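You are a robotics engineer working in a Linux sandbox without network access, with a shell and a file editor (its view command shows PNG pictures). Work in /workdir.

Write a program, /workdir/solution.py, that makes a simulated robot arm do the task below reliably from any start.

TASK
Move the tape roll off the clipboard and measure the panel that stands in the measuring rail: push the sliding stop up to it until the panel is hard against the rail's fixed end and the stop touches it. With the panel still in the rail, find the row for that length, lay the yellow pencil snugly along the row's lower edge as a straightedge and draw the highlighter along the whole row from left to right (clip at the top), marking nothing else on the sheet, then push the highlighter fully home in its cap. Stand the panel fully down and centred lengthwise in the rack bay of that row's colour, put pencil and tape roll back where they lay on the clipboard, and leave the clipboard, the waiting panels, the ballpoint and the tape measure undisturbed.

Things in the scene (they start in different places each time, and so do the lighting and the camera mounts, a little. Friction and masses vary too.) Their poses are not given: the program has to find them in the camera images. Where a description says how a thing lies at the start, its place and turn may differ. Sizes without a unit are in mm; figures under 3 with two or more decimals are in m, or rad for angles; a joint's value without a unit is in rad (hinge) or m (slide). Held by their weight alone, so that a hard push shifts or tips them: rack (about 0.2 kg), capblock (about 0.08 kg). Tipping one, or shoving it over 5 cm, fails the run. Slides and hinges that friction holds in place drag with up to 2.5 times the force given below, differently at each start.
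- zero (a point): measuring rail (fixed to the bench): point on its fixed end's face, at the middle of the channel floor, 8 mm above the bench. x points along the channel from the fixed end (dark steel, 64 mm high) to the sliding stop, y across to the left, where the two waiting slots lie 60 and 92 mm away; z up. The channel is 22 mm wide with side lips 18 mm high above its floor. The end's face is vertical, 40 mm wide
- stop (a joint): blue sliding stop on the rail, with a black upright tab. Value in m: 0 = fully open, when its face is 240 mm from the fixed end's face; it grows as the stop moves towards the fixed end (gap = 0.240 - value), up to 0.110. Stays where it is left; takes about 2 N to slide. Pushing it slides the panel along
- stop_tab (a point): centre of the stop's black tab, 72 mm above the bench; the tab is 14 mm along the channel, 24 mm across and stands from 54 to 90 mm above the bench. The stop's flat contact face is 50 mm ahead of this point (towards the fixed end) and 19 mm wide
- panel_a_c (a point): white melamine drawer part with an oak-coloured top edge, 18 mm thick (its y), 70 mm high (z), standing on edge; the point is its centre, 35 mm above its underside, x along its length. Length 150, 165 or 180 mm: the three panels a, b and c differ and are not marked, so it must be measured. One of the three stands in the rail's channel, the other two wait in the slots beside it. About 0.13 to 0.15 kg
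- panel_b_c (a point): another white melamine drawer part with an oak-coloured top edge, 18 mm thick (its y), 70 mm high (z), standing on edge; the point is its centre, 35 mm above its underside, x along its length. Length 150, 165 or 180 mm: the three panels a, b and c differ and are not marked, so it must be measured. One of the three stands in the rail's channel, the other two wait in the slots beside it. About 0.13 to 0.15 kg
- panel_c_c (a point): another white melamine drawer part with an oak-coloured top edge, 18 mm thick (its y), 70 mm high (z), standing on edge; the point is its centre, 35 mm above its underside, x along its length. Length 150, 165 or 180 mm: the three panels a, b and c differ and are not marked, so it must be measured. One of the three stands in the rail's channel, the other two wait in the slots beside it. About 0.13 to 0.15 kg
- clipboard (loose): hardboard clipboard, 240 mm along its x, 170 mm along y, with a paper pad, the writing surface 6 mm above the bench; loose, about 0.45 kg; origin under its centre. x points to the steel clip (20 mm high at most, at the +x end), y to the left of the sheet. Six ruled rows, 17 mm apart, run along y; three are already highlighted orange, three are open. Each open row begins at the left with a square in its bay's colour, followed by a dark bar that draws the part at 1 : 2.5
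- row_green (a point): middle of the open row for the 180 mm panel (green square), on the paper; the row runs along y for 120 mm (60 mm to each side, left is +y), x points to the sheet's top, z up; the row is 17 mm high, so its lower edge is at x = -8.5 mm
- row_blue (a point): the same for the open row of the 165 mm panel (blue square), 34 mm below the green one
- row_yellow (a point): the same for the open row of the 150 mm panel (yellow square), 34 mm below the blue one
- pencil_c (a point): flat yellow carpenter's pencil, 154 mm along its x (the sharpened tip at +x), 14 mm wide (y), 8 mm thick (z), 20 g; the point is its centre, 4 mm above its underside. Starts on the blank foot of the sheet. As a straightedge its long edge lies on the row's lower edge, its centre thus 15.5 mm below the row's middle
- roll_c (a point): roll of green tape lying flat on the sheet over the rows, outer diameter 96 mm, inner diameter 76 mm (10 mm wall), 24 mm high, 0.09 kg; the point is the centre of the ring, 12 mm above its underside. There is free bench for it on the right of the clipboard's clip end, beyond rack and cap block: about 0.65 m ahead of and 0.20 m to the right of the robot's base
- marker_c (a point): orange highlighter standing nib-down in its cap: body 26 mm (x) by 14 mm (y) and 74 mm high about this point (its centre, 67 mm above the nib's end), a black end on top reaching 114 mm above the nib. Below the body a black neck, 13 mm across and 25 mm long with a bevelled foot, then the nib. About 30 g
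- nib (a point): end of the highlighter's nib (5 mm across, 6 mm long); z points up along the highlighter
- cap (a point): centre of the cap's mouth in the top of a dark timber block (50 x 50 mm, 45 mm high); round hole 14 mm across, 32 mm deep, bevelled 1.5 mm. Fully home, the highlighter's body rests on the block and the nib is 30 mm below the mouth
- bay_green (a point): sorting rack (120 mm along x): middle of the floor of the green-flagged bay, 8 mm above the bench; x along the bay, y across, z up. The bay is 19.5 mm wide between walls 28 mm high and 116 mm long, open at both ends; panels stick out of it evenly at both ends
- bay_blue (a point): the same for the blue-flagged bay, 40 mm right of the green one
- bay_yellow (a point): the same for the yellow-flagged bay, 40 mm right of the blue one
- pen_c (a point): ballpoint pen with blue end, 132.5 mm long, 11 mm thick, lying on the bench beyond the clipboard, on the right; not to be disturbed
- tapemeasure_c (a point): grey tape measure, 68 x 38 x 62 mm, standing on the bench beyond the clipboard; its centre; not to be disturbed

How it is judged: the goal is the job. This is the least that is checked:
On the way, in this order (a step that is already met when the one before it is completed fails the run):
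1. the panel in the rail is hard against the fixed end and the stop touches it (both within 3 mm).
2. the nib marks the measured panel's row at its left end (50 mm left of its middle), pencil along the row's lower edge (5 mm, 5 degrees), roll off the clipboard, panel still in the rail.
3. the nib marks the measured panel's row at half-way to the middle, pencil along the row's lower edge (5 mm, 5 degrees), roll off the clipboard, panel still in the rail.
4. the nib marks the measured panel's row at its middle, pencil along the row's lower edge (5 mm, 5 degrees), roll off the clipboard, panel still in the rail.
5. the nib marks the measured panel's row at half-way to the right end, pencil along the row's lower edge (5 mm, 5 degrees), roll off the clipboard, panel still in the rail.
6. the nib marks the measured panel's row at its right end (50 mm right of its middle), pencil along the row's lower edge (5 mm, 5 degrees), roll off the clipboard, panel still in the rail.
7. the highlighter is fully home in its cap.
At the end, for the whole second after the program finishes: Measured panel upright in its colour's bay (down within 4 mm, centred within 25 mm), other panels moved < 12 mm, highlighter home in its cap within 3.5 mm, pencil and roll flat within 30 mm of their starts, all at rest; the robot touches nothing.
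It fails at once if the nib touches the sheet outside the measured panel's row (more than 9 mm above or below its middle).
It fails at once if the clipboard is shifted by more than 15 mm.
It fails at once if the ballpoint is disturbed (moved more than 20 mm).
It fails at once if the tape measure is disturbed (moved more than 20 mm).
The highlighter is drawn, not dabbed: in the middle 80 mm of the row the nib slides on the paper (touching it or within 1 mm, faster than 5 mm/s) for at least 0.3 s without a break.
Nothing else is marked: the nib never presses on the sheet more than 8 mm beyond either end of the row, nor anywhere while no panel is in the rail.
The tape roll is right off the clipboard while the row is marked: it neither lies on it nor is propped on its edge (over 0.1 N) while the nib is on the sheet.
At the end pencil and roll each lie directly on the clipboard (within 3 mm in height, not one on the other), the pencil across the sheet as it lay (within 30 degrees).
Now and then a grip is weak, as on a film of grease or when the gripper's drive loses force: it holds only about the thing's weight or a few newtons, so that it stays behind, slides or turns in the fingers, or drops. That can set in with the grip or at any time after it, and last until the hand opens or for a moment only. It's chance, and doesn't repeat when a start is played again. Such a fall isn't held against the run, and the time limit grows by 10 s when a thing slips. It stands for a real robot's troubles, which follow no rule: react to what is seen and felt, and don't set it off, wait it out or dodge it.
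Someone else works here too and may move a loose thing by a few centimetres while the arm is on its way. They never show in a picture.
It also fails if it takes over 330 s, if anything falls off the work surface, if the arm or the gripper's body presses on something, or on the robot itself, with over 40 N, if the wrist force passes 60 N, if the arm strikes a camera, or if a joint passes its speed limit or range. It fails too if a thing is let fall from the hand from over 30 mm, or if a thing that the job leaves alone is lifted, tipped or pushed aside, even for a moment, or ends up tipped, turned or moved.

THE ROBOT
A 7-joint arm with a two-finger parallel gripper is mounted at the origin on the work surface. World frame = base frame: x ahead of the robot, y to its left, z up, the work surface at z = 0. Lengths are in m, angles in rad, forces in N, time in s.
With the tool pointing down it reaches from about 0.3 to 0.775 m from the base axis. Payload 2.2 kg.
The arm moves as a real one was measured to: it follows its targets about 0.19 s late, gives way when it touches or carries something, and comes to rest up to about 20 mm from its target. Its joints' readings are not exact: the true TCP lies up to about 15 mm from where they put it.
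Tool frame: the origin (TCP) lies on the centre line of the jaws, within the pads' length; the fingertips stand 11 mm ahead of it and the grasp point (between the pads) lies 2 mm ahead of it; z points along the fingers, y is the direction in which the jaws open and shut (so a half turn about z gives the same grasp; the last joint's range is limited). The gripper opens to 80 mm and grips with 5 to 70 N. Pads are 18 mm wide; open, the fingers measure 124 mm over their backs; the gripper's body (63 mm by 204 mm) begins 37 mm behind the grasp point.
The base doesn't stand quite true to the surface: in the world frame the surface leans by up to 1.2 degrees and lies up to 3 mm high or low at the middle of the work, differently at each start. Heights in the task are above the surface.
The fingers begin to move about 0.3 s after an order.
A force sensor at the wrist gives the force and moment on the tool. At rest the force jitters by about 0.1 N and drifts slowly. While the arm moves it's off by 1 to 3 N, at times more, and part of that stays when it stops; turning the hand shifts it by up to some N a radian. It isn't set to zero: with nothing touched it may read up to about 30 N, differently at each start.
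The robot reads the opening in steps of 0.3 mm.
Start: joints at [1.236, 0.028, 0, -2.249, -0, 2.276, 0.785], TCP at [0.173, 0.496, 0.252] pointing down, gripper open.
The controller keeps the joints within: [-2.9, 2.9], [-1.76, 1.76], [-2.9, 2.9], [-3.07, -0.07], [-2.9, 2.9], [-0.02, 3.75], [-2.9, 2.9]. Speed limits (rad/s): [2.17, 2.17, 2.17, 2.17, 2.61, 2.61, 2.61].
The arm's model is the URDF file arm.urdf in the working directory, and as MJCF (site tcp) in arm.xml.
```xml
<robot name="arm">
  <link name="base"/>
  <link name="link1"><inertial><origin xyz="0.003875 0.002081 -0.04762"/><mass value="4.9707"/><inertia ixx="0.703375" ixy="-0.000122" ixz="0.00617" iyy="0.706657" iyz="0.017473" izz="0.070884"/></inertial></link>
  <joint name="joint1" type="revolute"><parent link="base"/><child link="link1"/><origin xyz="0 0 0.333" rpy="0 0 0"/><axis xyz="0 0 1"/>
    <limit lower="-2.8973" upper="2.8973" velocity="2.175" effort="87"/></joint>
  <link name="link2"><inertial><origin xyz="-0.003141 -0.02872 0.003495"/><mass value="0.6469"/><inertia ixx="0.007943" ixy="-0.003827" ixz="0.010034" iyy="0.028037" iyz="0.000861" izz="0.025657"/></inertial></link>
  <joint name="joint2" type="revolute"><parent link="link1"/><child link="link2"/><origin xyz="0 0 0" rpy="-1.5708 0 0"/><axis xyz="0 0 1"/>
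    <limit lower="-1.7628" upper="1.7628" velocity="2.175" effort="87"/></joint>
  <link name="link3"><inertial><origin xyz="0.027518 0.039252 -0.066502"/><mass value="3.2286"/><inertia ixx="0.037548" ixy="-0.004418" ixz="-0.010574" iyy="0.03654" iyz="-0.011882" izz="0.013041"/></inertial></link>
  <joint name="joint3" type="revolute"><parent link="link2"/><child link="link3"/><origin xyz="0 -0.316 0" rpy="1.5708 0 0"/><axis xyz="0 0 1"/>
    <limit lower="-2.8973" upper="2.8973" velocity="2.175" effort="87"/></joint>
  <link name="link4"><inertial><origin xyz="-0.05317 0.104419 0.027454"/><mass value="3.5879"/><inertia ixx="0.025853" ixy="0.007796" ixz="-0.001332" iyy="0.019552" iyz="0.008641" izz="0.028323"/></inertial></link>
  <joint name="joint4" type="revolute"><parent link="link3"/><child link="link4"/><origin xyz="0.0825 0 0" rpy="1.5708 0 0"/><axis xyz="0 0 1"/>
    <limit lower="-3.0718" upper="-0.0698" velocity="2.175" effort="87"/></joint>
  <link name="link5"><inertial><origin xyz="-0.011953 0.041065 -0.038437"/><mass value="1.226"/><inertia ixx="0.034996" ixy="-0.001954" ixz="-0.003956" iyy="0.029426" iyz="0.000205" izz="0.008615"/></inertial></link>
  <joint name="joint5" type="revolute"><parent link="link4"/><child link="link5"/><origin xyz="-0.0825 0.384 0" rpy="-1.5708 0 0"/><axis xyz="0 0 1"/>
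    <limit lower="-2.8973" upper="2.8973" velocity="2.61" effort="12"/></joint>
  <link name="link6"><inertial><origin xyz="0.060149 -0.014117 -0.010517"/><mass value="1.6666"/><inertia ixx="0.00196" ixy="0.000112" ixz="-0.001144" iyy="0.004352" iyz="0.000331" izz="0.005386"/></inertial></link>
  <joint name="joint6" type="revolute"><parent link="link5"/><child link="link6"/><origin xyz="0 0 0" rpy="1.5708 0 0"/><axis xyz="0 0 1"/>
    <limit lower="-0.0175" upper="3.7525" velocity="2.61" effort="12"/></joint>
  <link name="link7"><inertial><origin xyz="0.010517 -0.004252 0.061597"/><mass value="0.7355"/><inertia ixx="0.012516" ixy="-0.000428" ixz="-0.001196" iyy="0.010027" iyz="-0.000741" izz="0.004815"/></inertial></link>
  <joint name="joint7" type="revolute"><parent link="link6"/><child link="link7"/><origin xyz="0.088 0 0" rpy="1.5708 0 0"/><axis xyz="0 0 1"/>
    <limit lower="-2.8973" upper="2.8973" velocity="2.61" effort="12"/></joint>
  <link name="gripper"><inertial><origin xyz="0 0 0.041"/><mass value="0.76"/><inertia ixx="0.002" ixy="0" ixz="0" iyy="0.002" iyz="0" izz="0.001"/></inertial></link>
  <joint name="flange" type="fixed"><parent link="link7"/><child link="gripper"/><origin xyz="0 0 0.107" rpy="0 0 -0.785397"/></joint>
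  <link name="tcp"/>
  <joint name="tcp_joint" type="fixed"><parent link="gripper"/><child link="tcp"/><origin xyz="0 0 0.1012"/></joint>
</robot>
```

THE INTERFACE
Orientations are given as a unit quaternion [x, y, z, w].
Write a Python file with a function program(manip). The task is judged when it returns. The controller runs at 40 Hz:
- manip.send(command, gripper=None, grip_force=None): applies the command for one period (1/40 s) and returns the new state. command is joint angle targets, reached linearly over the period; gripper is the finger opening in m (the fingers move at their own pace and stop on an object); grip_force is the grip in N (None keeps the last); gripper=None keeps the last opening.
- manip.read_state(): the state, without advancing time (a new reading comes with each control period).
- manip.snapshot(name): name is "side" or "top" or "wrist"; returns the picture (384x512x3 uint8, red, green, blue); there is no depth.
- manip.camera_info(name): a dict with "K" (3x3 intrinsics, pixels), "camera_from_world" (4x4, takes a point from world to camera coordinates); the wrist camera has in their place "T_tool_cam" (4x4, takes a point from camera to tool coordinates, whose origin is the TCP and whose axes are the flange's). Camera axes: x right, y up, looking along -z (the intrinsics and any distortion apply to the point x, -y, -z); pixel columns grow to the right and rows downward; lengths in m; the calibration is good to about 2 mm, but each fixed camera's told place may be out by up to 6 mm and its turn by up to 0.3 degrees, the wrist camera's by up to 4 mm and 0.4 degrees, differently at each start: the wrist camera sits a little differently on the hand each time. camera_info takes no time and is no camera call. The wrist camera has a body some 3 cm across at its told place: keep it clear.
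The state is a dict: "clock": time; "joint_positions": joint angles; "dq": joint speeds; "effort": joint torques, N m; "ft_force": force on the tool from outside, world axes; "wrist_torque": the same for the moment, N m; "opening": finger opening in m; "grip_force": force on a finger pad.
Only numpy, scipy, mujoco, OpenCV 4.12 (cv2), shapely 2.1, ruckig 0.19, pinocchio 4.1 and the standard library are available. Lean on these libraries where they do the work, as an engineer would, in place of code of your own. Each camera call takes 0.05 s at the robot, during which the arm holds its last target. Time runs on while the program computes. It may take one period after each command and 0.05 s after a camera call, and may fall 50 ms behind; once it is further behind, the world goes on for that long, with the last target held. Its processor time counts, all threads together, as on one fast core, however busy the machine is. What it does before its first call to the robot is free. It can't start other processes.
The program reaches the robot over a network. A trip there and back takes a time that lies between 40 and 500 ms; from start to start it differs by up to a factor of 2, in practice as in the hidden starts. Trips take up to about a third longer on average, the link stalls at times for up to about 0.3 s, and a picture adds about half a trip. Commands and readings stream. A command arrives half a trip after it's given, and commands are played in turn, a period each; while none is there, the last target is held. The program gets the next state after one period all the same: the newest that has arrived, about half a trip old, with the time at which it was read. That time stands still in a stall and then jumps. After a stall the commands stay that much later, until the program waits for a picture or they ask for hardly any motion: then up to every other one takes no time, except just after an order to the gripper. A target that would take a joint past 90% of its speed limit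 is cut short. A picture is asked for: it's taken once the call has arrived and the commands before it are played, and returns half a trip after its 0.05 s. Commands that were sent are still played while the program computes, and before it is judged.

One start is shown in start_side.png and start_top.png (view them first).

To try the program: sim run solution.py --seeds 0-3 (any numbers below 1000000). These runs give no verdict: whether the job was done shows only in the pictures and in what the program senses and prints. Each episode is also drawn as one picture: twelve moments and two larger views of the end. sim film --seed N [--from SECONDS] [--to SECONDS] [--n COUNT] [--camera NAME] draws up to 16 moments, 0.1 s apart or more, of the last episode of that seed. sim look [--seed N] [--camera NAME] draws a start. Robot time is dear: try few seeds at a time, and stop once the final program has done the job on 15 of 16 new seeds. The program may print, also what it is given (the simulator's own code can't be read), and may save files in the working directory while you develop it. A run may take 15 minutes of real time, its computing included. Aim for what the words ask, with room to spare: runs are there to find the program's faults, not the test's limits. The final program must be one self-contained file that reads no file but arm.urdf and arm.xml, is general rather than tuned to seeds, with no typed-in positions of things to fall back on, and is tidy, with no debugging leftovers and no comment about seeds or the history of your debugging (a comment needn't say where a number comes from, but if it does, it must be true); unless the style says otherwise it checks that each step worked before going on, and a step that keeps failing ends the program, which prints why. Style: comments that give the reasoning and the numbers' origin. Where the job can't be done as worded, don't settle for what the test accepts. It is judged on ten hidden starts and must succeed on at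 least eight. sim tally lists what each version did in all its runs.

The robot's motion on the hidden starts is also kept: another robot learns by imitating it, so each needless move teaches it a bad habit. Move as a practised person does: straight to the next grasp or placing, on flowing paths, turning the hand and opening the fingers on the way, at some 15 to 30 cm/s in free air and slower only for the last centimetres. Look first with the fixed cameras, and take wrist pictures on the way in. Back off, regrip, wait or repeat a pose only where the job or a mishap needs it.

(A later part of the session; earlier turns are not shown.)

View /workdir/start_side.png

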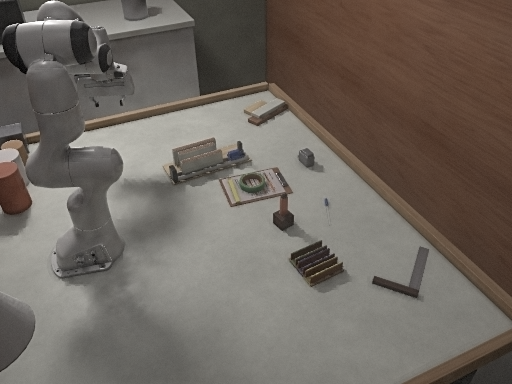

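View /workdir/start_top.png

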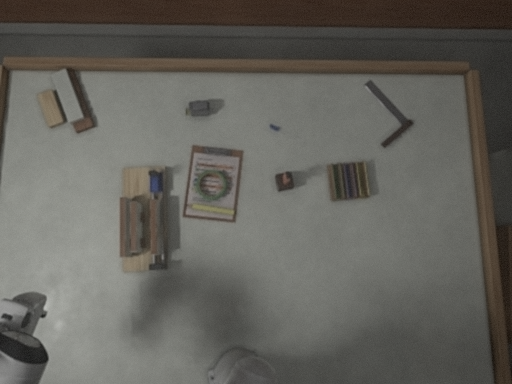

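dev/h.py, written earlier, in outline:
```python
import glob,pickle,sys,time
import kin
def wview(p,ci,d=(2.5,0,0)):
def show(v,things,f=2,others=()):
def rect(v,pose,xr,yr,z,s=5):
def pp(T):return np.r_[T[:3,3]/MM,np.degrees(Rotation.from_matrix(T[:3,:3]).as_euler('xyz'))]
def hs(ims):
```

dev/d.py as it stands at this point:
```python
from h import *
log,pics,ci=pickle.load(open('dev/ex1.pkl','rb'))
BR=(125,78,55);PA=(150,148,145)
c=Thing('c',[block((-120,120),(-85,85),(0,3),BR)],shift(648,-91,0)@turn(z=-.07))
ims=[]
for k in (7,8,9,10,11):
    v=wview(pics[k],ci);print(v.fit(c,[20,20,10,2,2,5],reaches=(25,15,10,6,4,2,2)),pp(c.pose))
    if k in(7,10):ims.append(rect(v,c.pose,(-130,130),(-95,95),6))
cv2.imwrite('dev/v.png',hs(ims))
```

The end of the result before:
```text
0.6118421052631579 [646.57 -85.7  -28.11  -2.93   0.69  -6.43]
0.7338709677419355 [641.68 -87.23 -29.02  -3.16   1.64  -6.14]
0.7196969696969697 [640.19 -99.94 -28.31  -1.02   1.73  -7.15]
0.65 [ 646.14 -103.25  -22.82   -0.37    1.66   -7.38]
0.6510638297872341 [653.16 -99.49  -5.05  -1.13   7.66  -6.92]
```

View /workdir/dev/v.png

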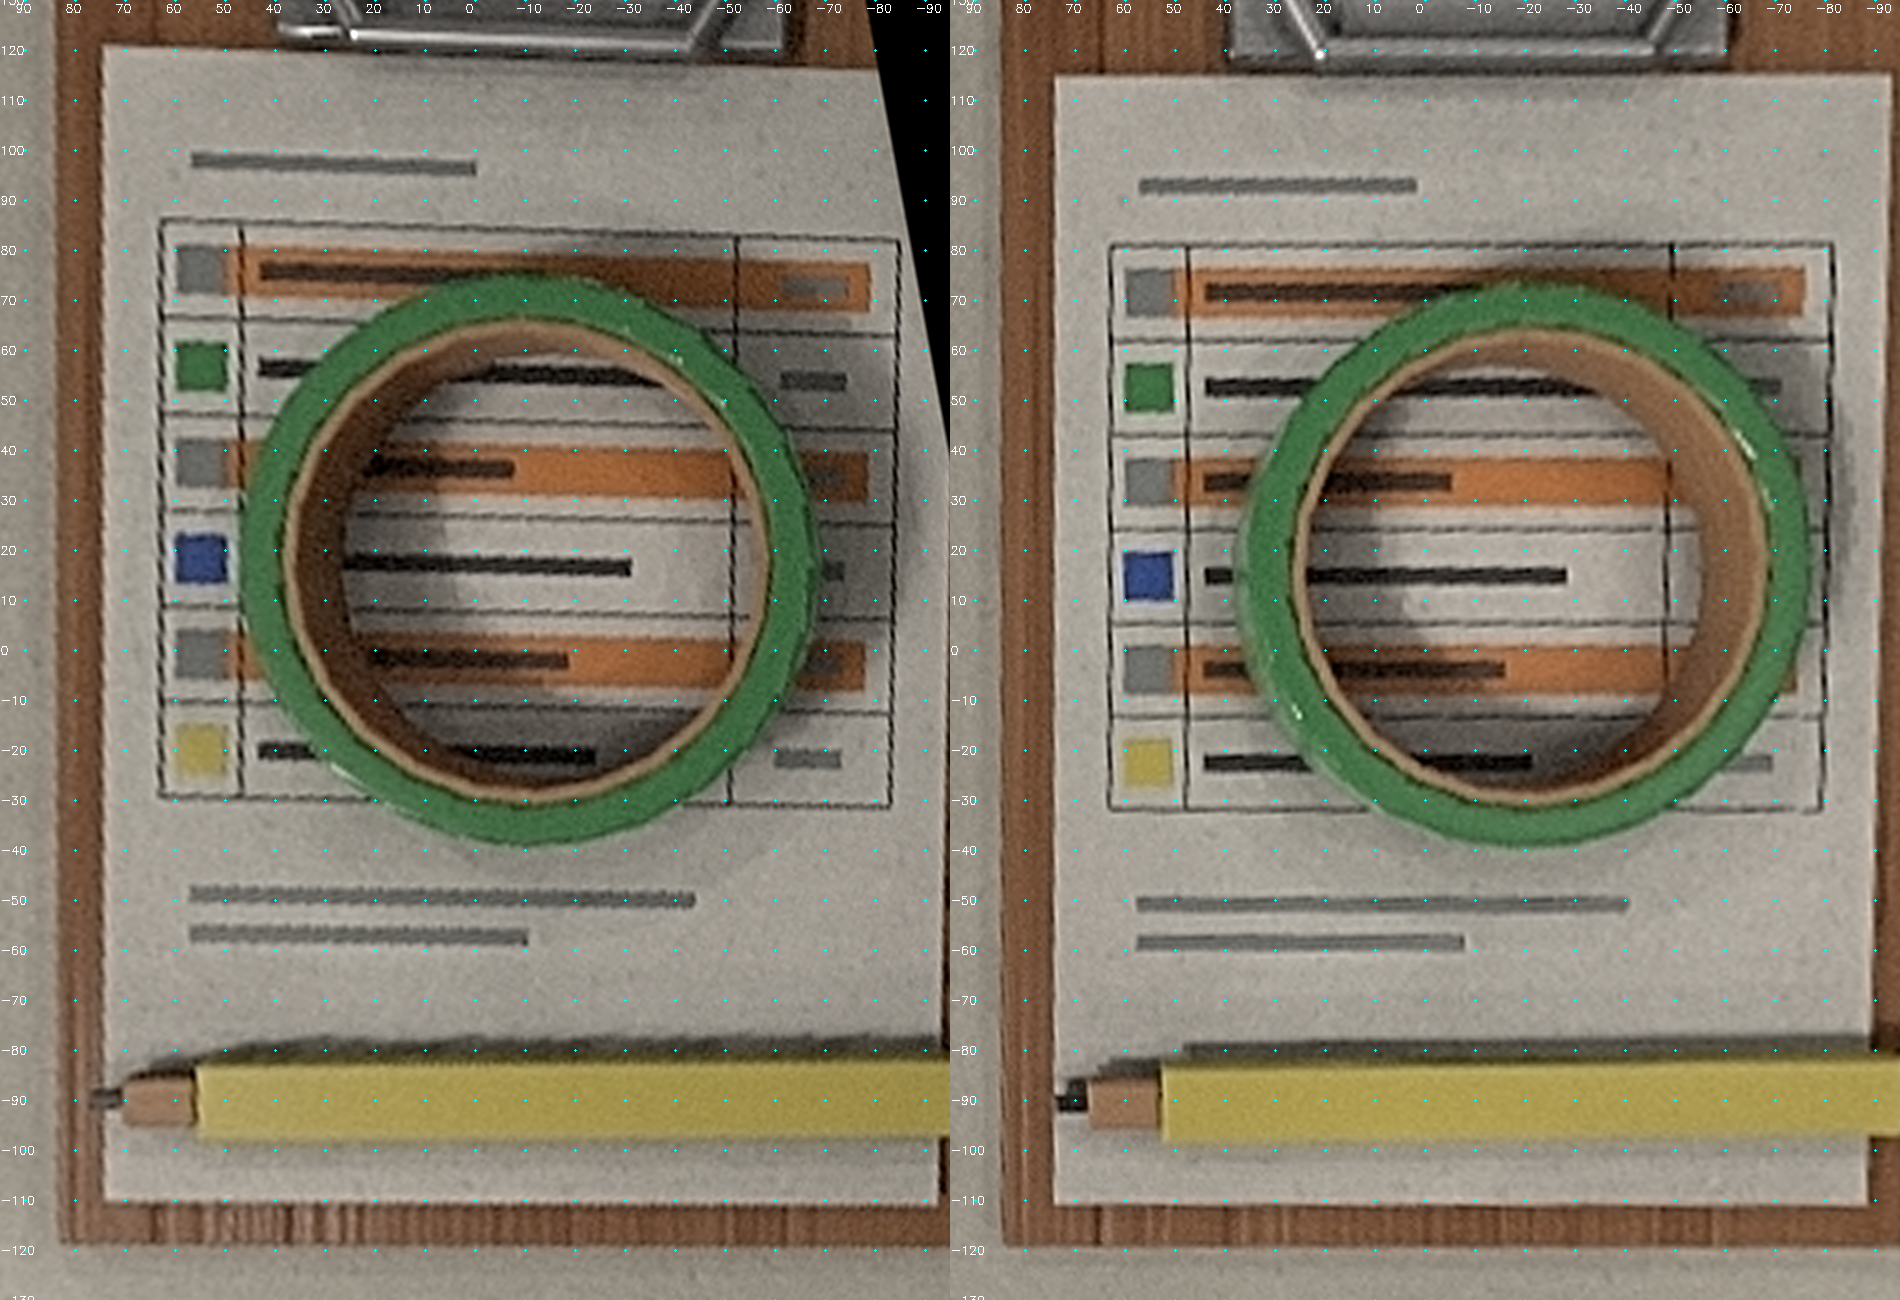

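```bash
cd /workdir; cat > dev/d.py <<'E'
from h import *
log,pics,ci=pickle.load(open('dev/ex1.pkl','rb'))
BR=(125,78,55);PA=(150,148,145)
c=Thing('c',[block((-120,120),(-85,85),(0,3),BR),block((-112,93),(-75,75),(3,6),PA)],shift(648,-91,0)@turn(z=-.07))
ims=[]
for k in (7,8,9,10,11,12,13,14,15):
    c.pose=shift(656,-98,3)@turn(z=-.11)
    v=wview(pics[k],ci);print(v.fit(c,[20,20,5,1,1,5],reaches=(15,10,6,4,2,2)),pp(c.pose))
    if k in(10,13):ims.append(rect(v,c.pose,(-130,130),(-95,95),6))
cv2.imwrite('dev/v.png',hs(ims))
E
python3 dev/d.py
```

View /workdir/dev/v.png

```text
0.8951310861423221 [ 655.61 -104.79    8.28   -0.98   -0.36   -6.93]
0.950207468879668 [ 655.63 -104.54    8.11   -0.68   -0.57   -7.16]
0.9413919413919414 [ 654.94 -104.28    8.25   -0.24   -0.44   -7.53]
0.8962264150943396 [ 654.12 -104.26    7.68   -0.97   -0.48   -7.43]
0.7742663656884876 [653.11 -99.58   8.54  -0.12  -0.85  -7.06]
0.7960339943342776 [ 652.59 -100.59    7.91   -0.33   -1.1    -7.1 ]
0.8248407643312102 [652.7  -99.46   5.26  -0.55  -0.91  -7.26]
0.8178807947019867 [ 652.5  -100.92    8.55   -0.56   -1.44   -7.06]
0.9565217391304348 [ 655.15 -108.92    7.35   -0.13    0.36   -7.46]
```

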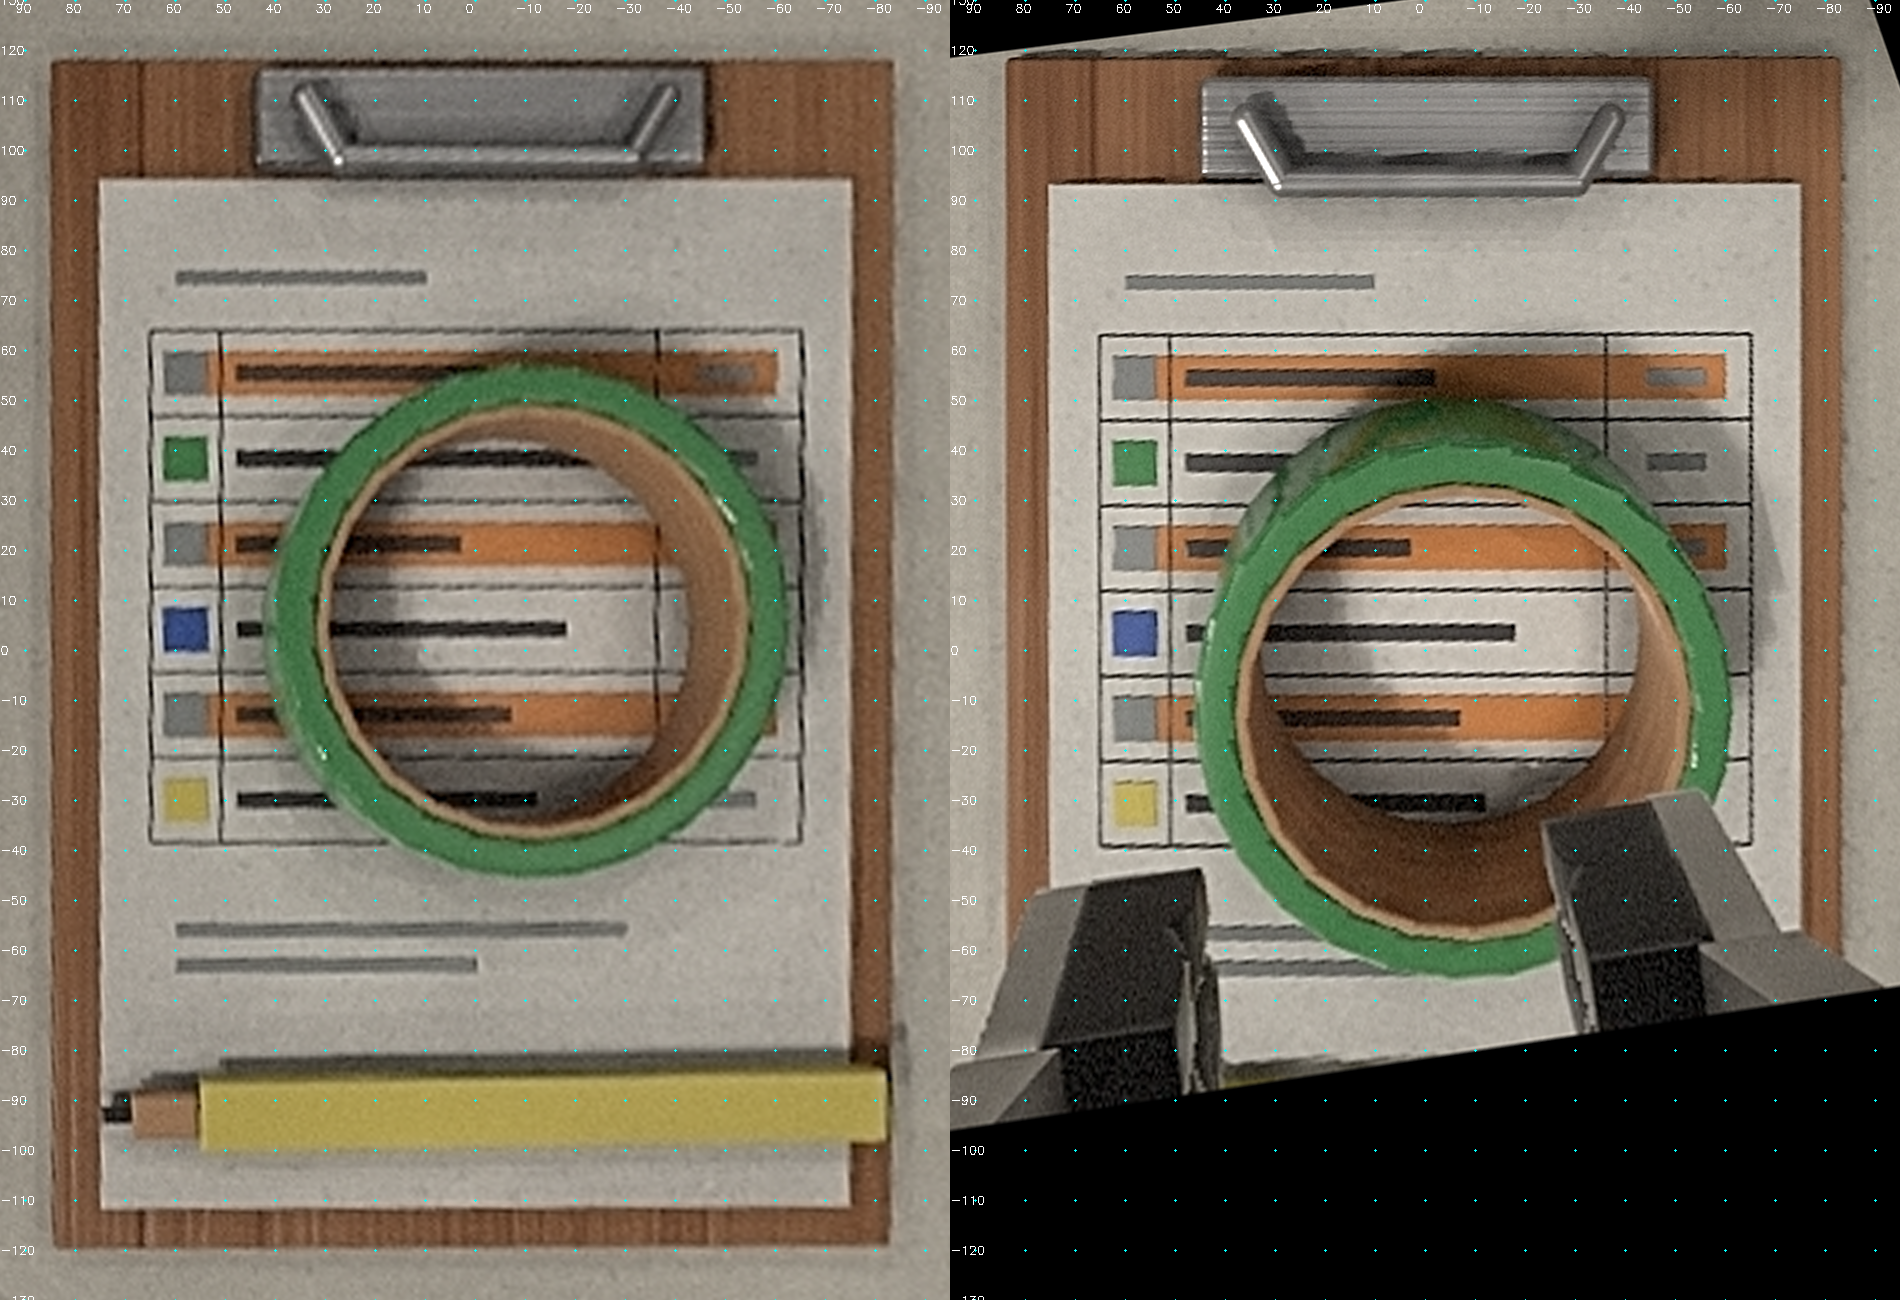

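```bash
cd /workdir; cat > src/40_models.py <<'E'

# ---------------------------------------------------------------- models
# Sizes come from the task's description or were measured in rectified wrist pictures; colours
# are typical picture values. Every model's z = 0 is its underside, or the bench for the rail.

WHITE, BLACK, GREY, STEEL = (160, 158, 154), (28, 27, 25), (98, 100, 98), (105, 105, 106)
GREEN, BLUE, YELLOW, ORANGE = (52, 112, 60), (45, 62, 125), (150, 138, 62), (150, 85, 45)
HARDBOARD, OAK, PINE, WALNUT = (118, 76, 52), (140, 96, 70), (135, 110, 75), (50, 33, 26)

PAPER = 6  # height of the writing surface
ROW_X = {180: 38, 165: 4, 150: -30}  # middle of each panel's row on the clipboard
BAY_Y = {180: 40, 165: 0, 150: -40}  # middle of each panel's bay in the rack
COLOUR_NAME = {180: "green", 165: "blue", 150: "yellow"}


def clipboard_model():
    def printed(x, height, y, colour, layer=1):
        return block((x - height / 2, x + height / 2), y, (PAPER, PAPER + 0.02 * layer), colour)

    blocks = [block((-120, 120), (-85, 85), (0, 4), HARDBOARD),
              block((-112, 94), (-75, 75), (4, PAPER), WHITE),
              block((95, 117), (-45, 45), (4, 12), STEEL, sharp=False)]
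    for (length, x), colour in zip(ROW_X.items(), (GREEN, BLUE, YELLOW)):
        blocks += [printed(x, 9, (53, 62), colour), printed(x, 3.2, (48 - length / 2.5, 48), BLACK),
                   printed(x + 17, 9, (53, 62), GREY), printed(x + 17, 9, (-60, 53), ORANGE)]
    blocks += [printed(x, 2.6, (end, 60), GREY) for x, end in ((74, 10), (-56, -30), (-63, 0))]
    return Thing("clipboard", blocks)


def pencil_model():
    return Thing("pencil", [block((-77, 57), (-7, 7), (0, 8), YELLOW, (125, 113, 48)),
                            block((57, 71), (-4.7, 4.7), (1, 7), OAK),
                            block((71, 77), (-1.7, 1.7), (2.8, 5.2), BLACK)])


def roll_model():
    blocks = []
    for yaw in np.arange(20) * np.pi / 10:
        blocks += [block((40, 47.7), (-7.5, 7.5), (0, 24), GREEN, yaw=yaw),
                   block((38, 40), (-6.3, 6.3), (0, 24), OAK, HARDBOARD, yaw=yaw)]
    return Thing("tape roll", blocks)


def panel_model(length):
    return Thing("panel", [block((-length / 2, length / 2), (-9, 9), (0, 70), OAK, (105, 102, 95))])

E
cat > dev/ba.py <<'E'
from h import *
from scipy.optimize import least_squares
def vec(T):return np.r_[T[:3,3]/MM,np.degrees(rotvec(T))]
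def mat(v):return shift(*v[:3])@turn(*np.radians(v[3:]))
E
cat > dev/d.py <<'E'
from ba import *
log,pics,ci=pickle.load(open('dev/ex1.pkl','rb'))
log0,pics0,_=pickle.load(open('dev/ex0.pkl','rb'))
c=clipboard_model();r=roll_model();p=pencil_model();obs=[];ims=[]
for P in pics[6:16]+pics0[6:9]:
    c.pose=shift(654,-102,7)@turn(z=-.125);v=wview(P,ci);v.blind[320:]=True
    r.pose=c.pose@shift(5,-8,6);p.pose=c.pose@shift(-91,-4,6)@turn(z=1.585)
    t=time.time()
    s=v.fit(c,[20,20,5,2,2,5],[r,p],reaches=(12,8,5))
    r.pose=c.pose@shift(5,-8,6);p.pose=c.pose@shift(-91,-4,6)@turn(z=1.585)
    s=v.fit(c,[20,20,20,5,5,5],[r,p]);t=time.time()-t
    s2=v.fit(r,[20,20,10,0,0,0],[c]);s3=v.fit(p,[20,20,0,0,0,5],[c])
    print(np.r_[s,s2,s3,t],pp(c.pose),pp(inv(c.pose)@r.pose)[:3],pp(inv(c.pose)@p.pose)[[0,1,5]])
    obs.append((P[3]['joint_positions'],inv(v.pose)@c.pose));ims.append(show(v,[c,r,p]))
cv2.imwrite('dev/v.png',vs([hs(ims[3:5]),hs(ims[7:9])]))
TC=ci['wrist']['T_tool_cam']@DOWN
def res(x):
    W=shift(*x[13:16])@turn(x=.0121,y=.0005)@turn(z=x[16])
    return np.array([vec(inv(W)@kin.fk(q+np.radians(x[:7]))[0]@TC@mat(x[7:13])@T) for q,T in obs])
x=least_squares(lambda x:np.r_[(res(x)/[.3,.3,.5,.2,.2,.05]).ravel(),x[:7]/1,x[7:13]/[3,3,3,.3,.3,.3],x[15]/3],np.r_[np.zeros(13),654,-100,0,-.12]).x
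print(x,res(x),sep='\n');print(pp(TC@mat(x[7:13])));np.save('dev/cal0.npy',x)
E
python3 dev/d.py
```

View /workdir/dev/v.png

```text
[0.94 0.87 0.41 0.1 ] [ 654.92 -104.48    8.41   -0.54   -1.23   -7.31] [ 3.27 -4.76  2.93] [-91.13  -1.45  90.84]
[0.94 0.83 0.47 0.09] [ 655.17 -105.08    8.39   -0.83   -1.28   -7.35] [ 3.54 -3.99  3.17] [-88.69  -1.79  91.48]
[0.94 0.83 0.47 0.08] [ 655.23 -104.59    8.17   -0.77   -1.25   -7.31] [ 3.32 -4.47  3.37] [-88.53  -1.62  91.43]
[0.93 0.87 0.44 0.09] [ 654.69 -104.12    7.89   -0.32   -0.82   -7.4 ] [ 3.39 -4.99  3.4 ] [-89.11  -1.34  92.08]
[0.94 0.84 0.47 0.09] [ 654.35 -104.18    8.02   -0.52   -0.61   -7.38] [ 3.63 -5.15  3.57] [-87.86  -0.48  90.89]
[0.95 0.83 0.27 0.13] [653.06 -99.56   7.7   -0.43  -0.62  -7.05] [ 3.67 -5.12  4.49] [-91.02  -2.52  90.65]
[0.81 0.87 0.79 0.09] [ 653.34 -100.5     8.28   -0.38   -1.19   -7.07] [ 3.25 -4.88  4.11] [-91.31  -2.15  90.67]
[0.8  0.87 0.   0.09] [652.09 -99.37   4.98  -0.06  -0.59  -7.44] [ 2.84 -4.73  4.58] [-91.03  -3.99  90.89]
[0.9  0.83 0.33 0.11] [ 652.89 -101.03    8.62   -0.41   -1.61   -7.15] [ 3.73 -4.05  4.07] [-88.87  -1.89  92.17]
[0.99 1.   0.44 0.03] [ 655.3  -108.7     6.76   -1.03    0.8    -7.41] [ 4.66 -5.25  6.08] [-88.89  -1.7   92.22]
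[0.94 0.9  0.61 0.09] [ 654.5  -102.22    8.71   -0.37   -1.3    -7.15] [ 3.39 -4.79  3.49] [-91.11  -1.47  90.88]
[0.78 0.79 0.79 0.09] [653.03 -99.73   8.52  -0.56  -1.25  -6.94] [ 3.36 -5.05  4.29] [-87.75  -4.75  90.89]
[0.9  0.69 0.29 0.08] [653.07 -99.47   8.69  -0.49  -0.72  -6.9 ] [ 4.13 -5.35  4.12] [-90.87  -2.43  90.6 ]
[ -0.15   0.05   0.19   0.11   1.4   -1.19  -2.28  -1.23  -2.84   1.4   -0.     0.29  -0.09 647.95 -93.93   3.49  -0.1 ]
[[ 0.13  0.01  0.64 -0.15 -0.33  0.05]
 [ 0.22  0.1   0.46 -0.24 -0.11  0.02]
 [ 0.13  0.2   0.33 -0.34 -0.16  0.06]
 [ 0.1   0.21  0.19  0.16 -0.06 -0.03]
 [ 0.09  0.3   0.31  0.12  0.1  -0.02]
 [-0.07  0.26 -0.06  0.01  0.08  0.04]
 [ 0.14 -0.2   0.46 -0.19 -0.28  0.03]
 [-1.28 -0.04 -1.81  0.28  0.34 -0.23]
 [ 0.07 -0.39  0.67 -0.01 -0.42 -0.05]
 [-0.09  0.16 -2.37 -0.66  1.65 -0.01]
 [ 0.2  -0.03  0.55 -0.16 -0.34  0.04]
 [ 0.12 -0.25  0.4  -0.42 -0.28  0.06]
 [ 0.23 -0.33  0.33 -0.17  0.02  0.05]]
[ 75.73   3.77 -78.75 -19.82   0.27  89.82]
```

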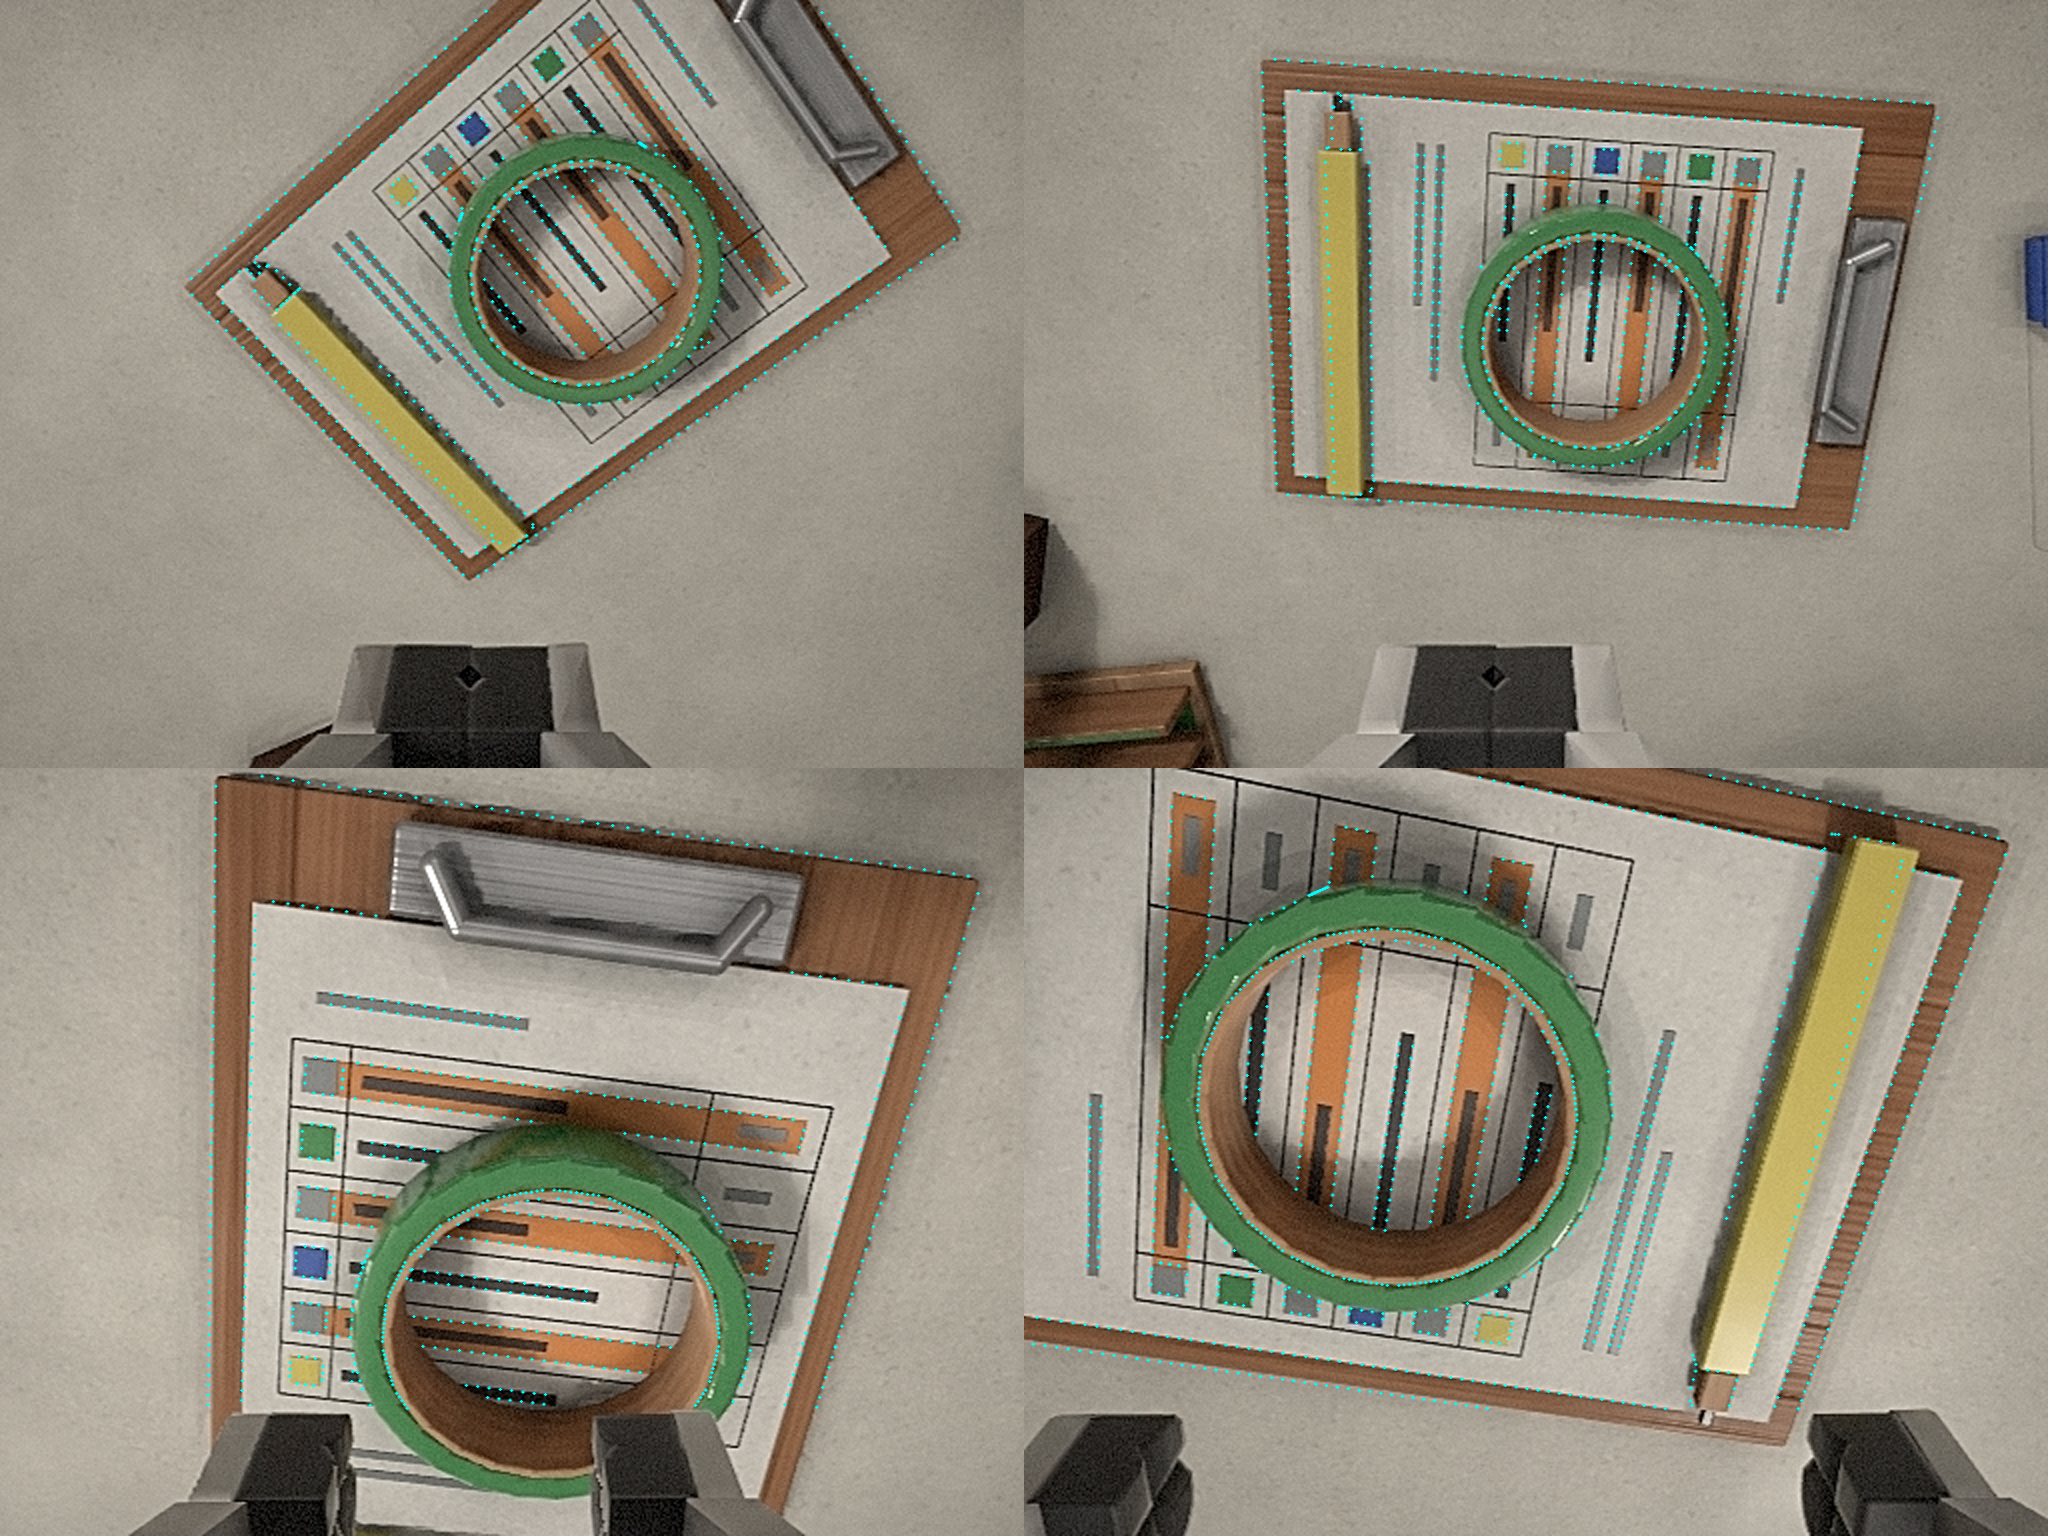

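```bash
cd /workdir; cat >> dev/ba.py <<'E'
log,pics,ci=pickle.load(open('dev/ex1.pkl','rb'))
log0,pics0,_=pickle.load(open('dev/ex0.pkl','rb'))
TC=ci['wrist']['T_tool_cam']@DOWN
cal=np.load('dev/cal0.npy');W=shift(*cal[13:16])@turn(x=.0121,y=.0005)@shift(-648,94,0)
def cview(P):
    v=View(P[1],ci['wrist']['K'],inv(W)@kin.fk(P[3]['joint_positions']+np.radians(cal[:7]))[0]@TC@mat(cal[7:13]));v.blind[318:]=True;return v
E
cat > dev/d.py <<'E'
from ba import *
R=shift(397,239,0)@turn(z=-.125)
ims=[rect(cview(P),R,(-40,330),(-40,130),z,3) for P,z in ((pics[3],8),(pics0[4],8),(pics[3],78),(pics[4],44))]
cv2.imwrite('dev/v.png',hs(ims))
R=shift(419,-320,0)@turn(z=.13);B=shift(390,-198,0)@turn(z=-.28)
ims=[rect(cview(P),R,(-75,75),(-75,75),z,6) for P,z in ((pics[18],8),(pics[18],36))]
ims2=[rect(cview(P),B,(-50,50),(-50,50),z,6) for P,z in ((pics[16],45),(pics[16],129),(pics0[9],129))]
cv2.imwrite('dev/v2.png',vs([hs(ims),hs(ims2)]))
E
python3 dev/d.py
```

View /workdir/dev/v.png

View /workdir/dev/v2.png

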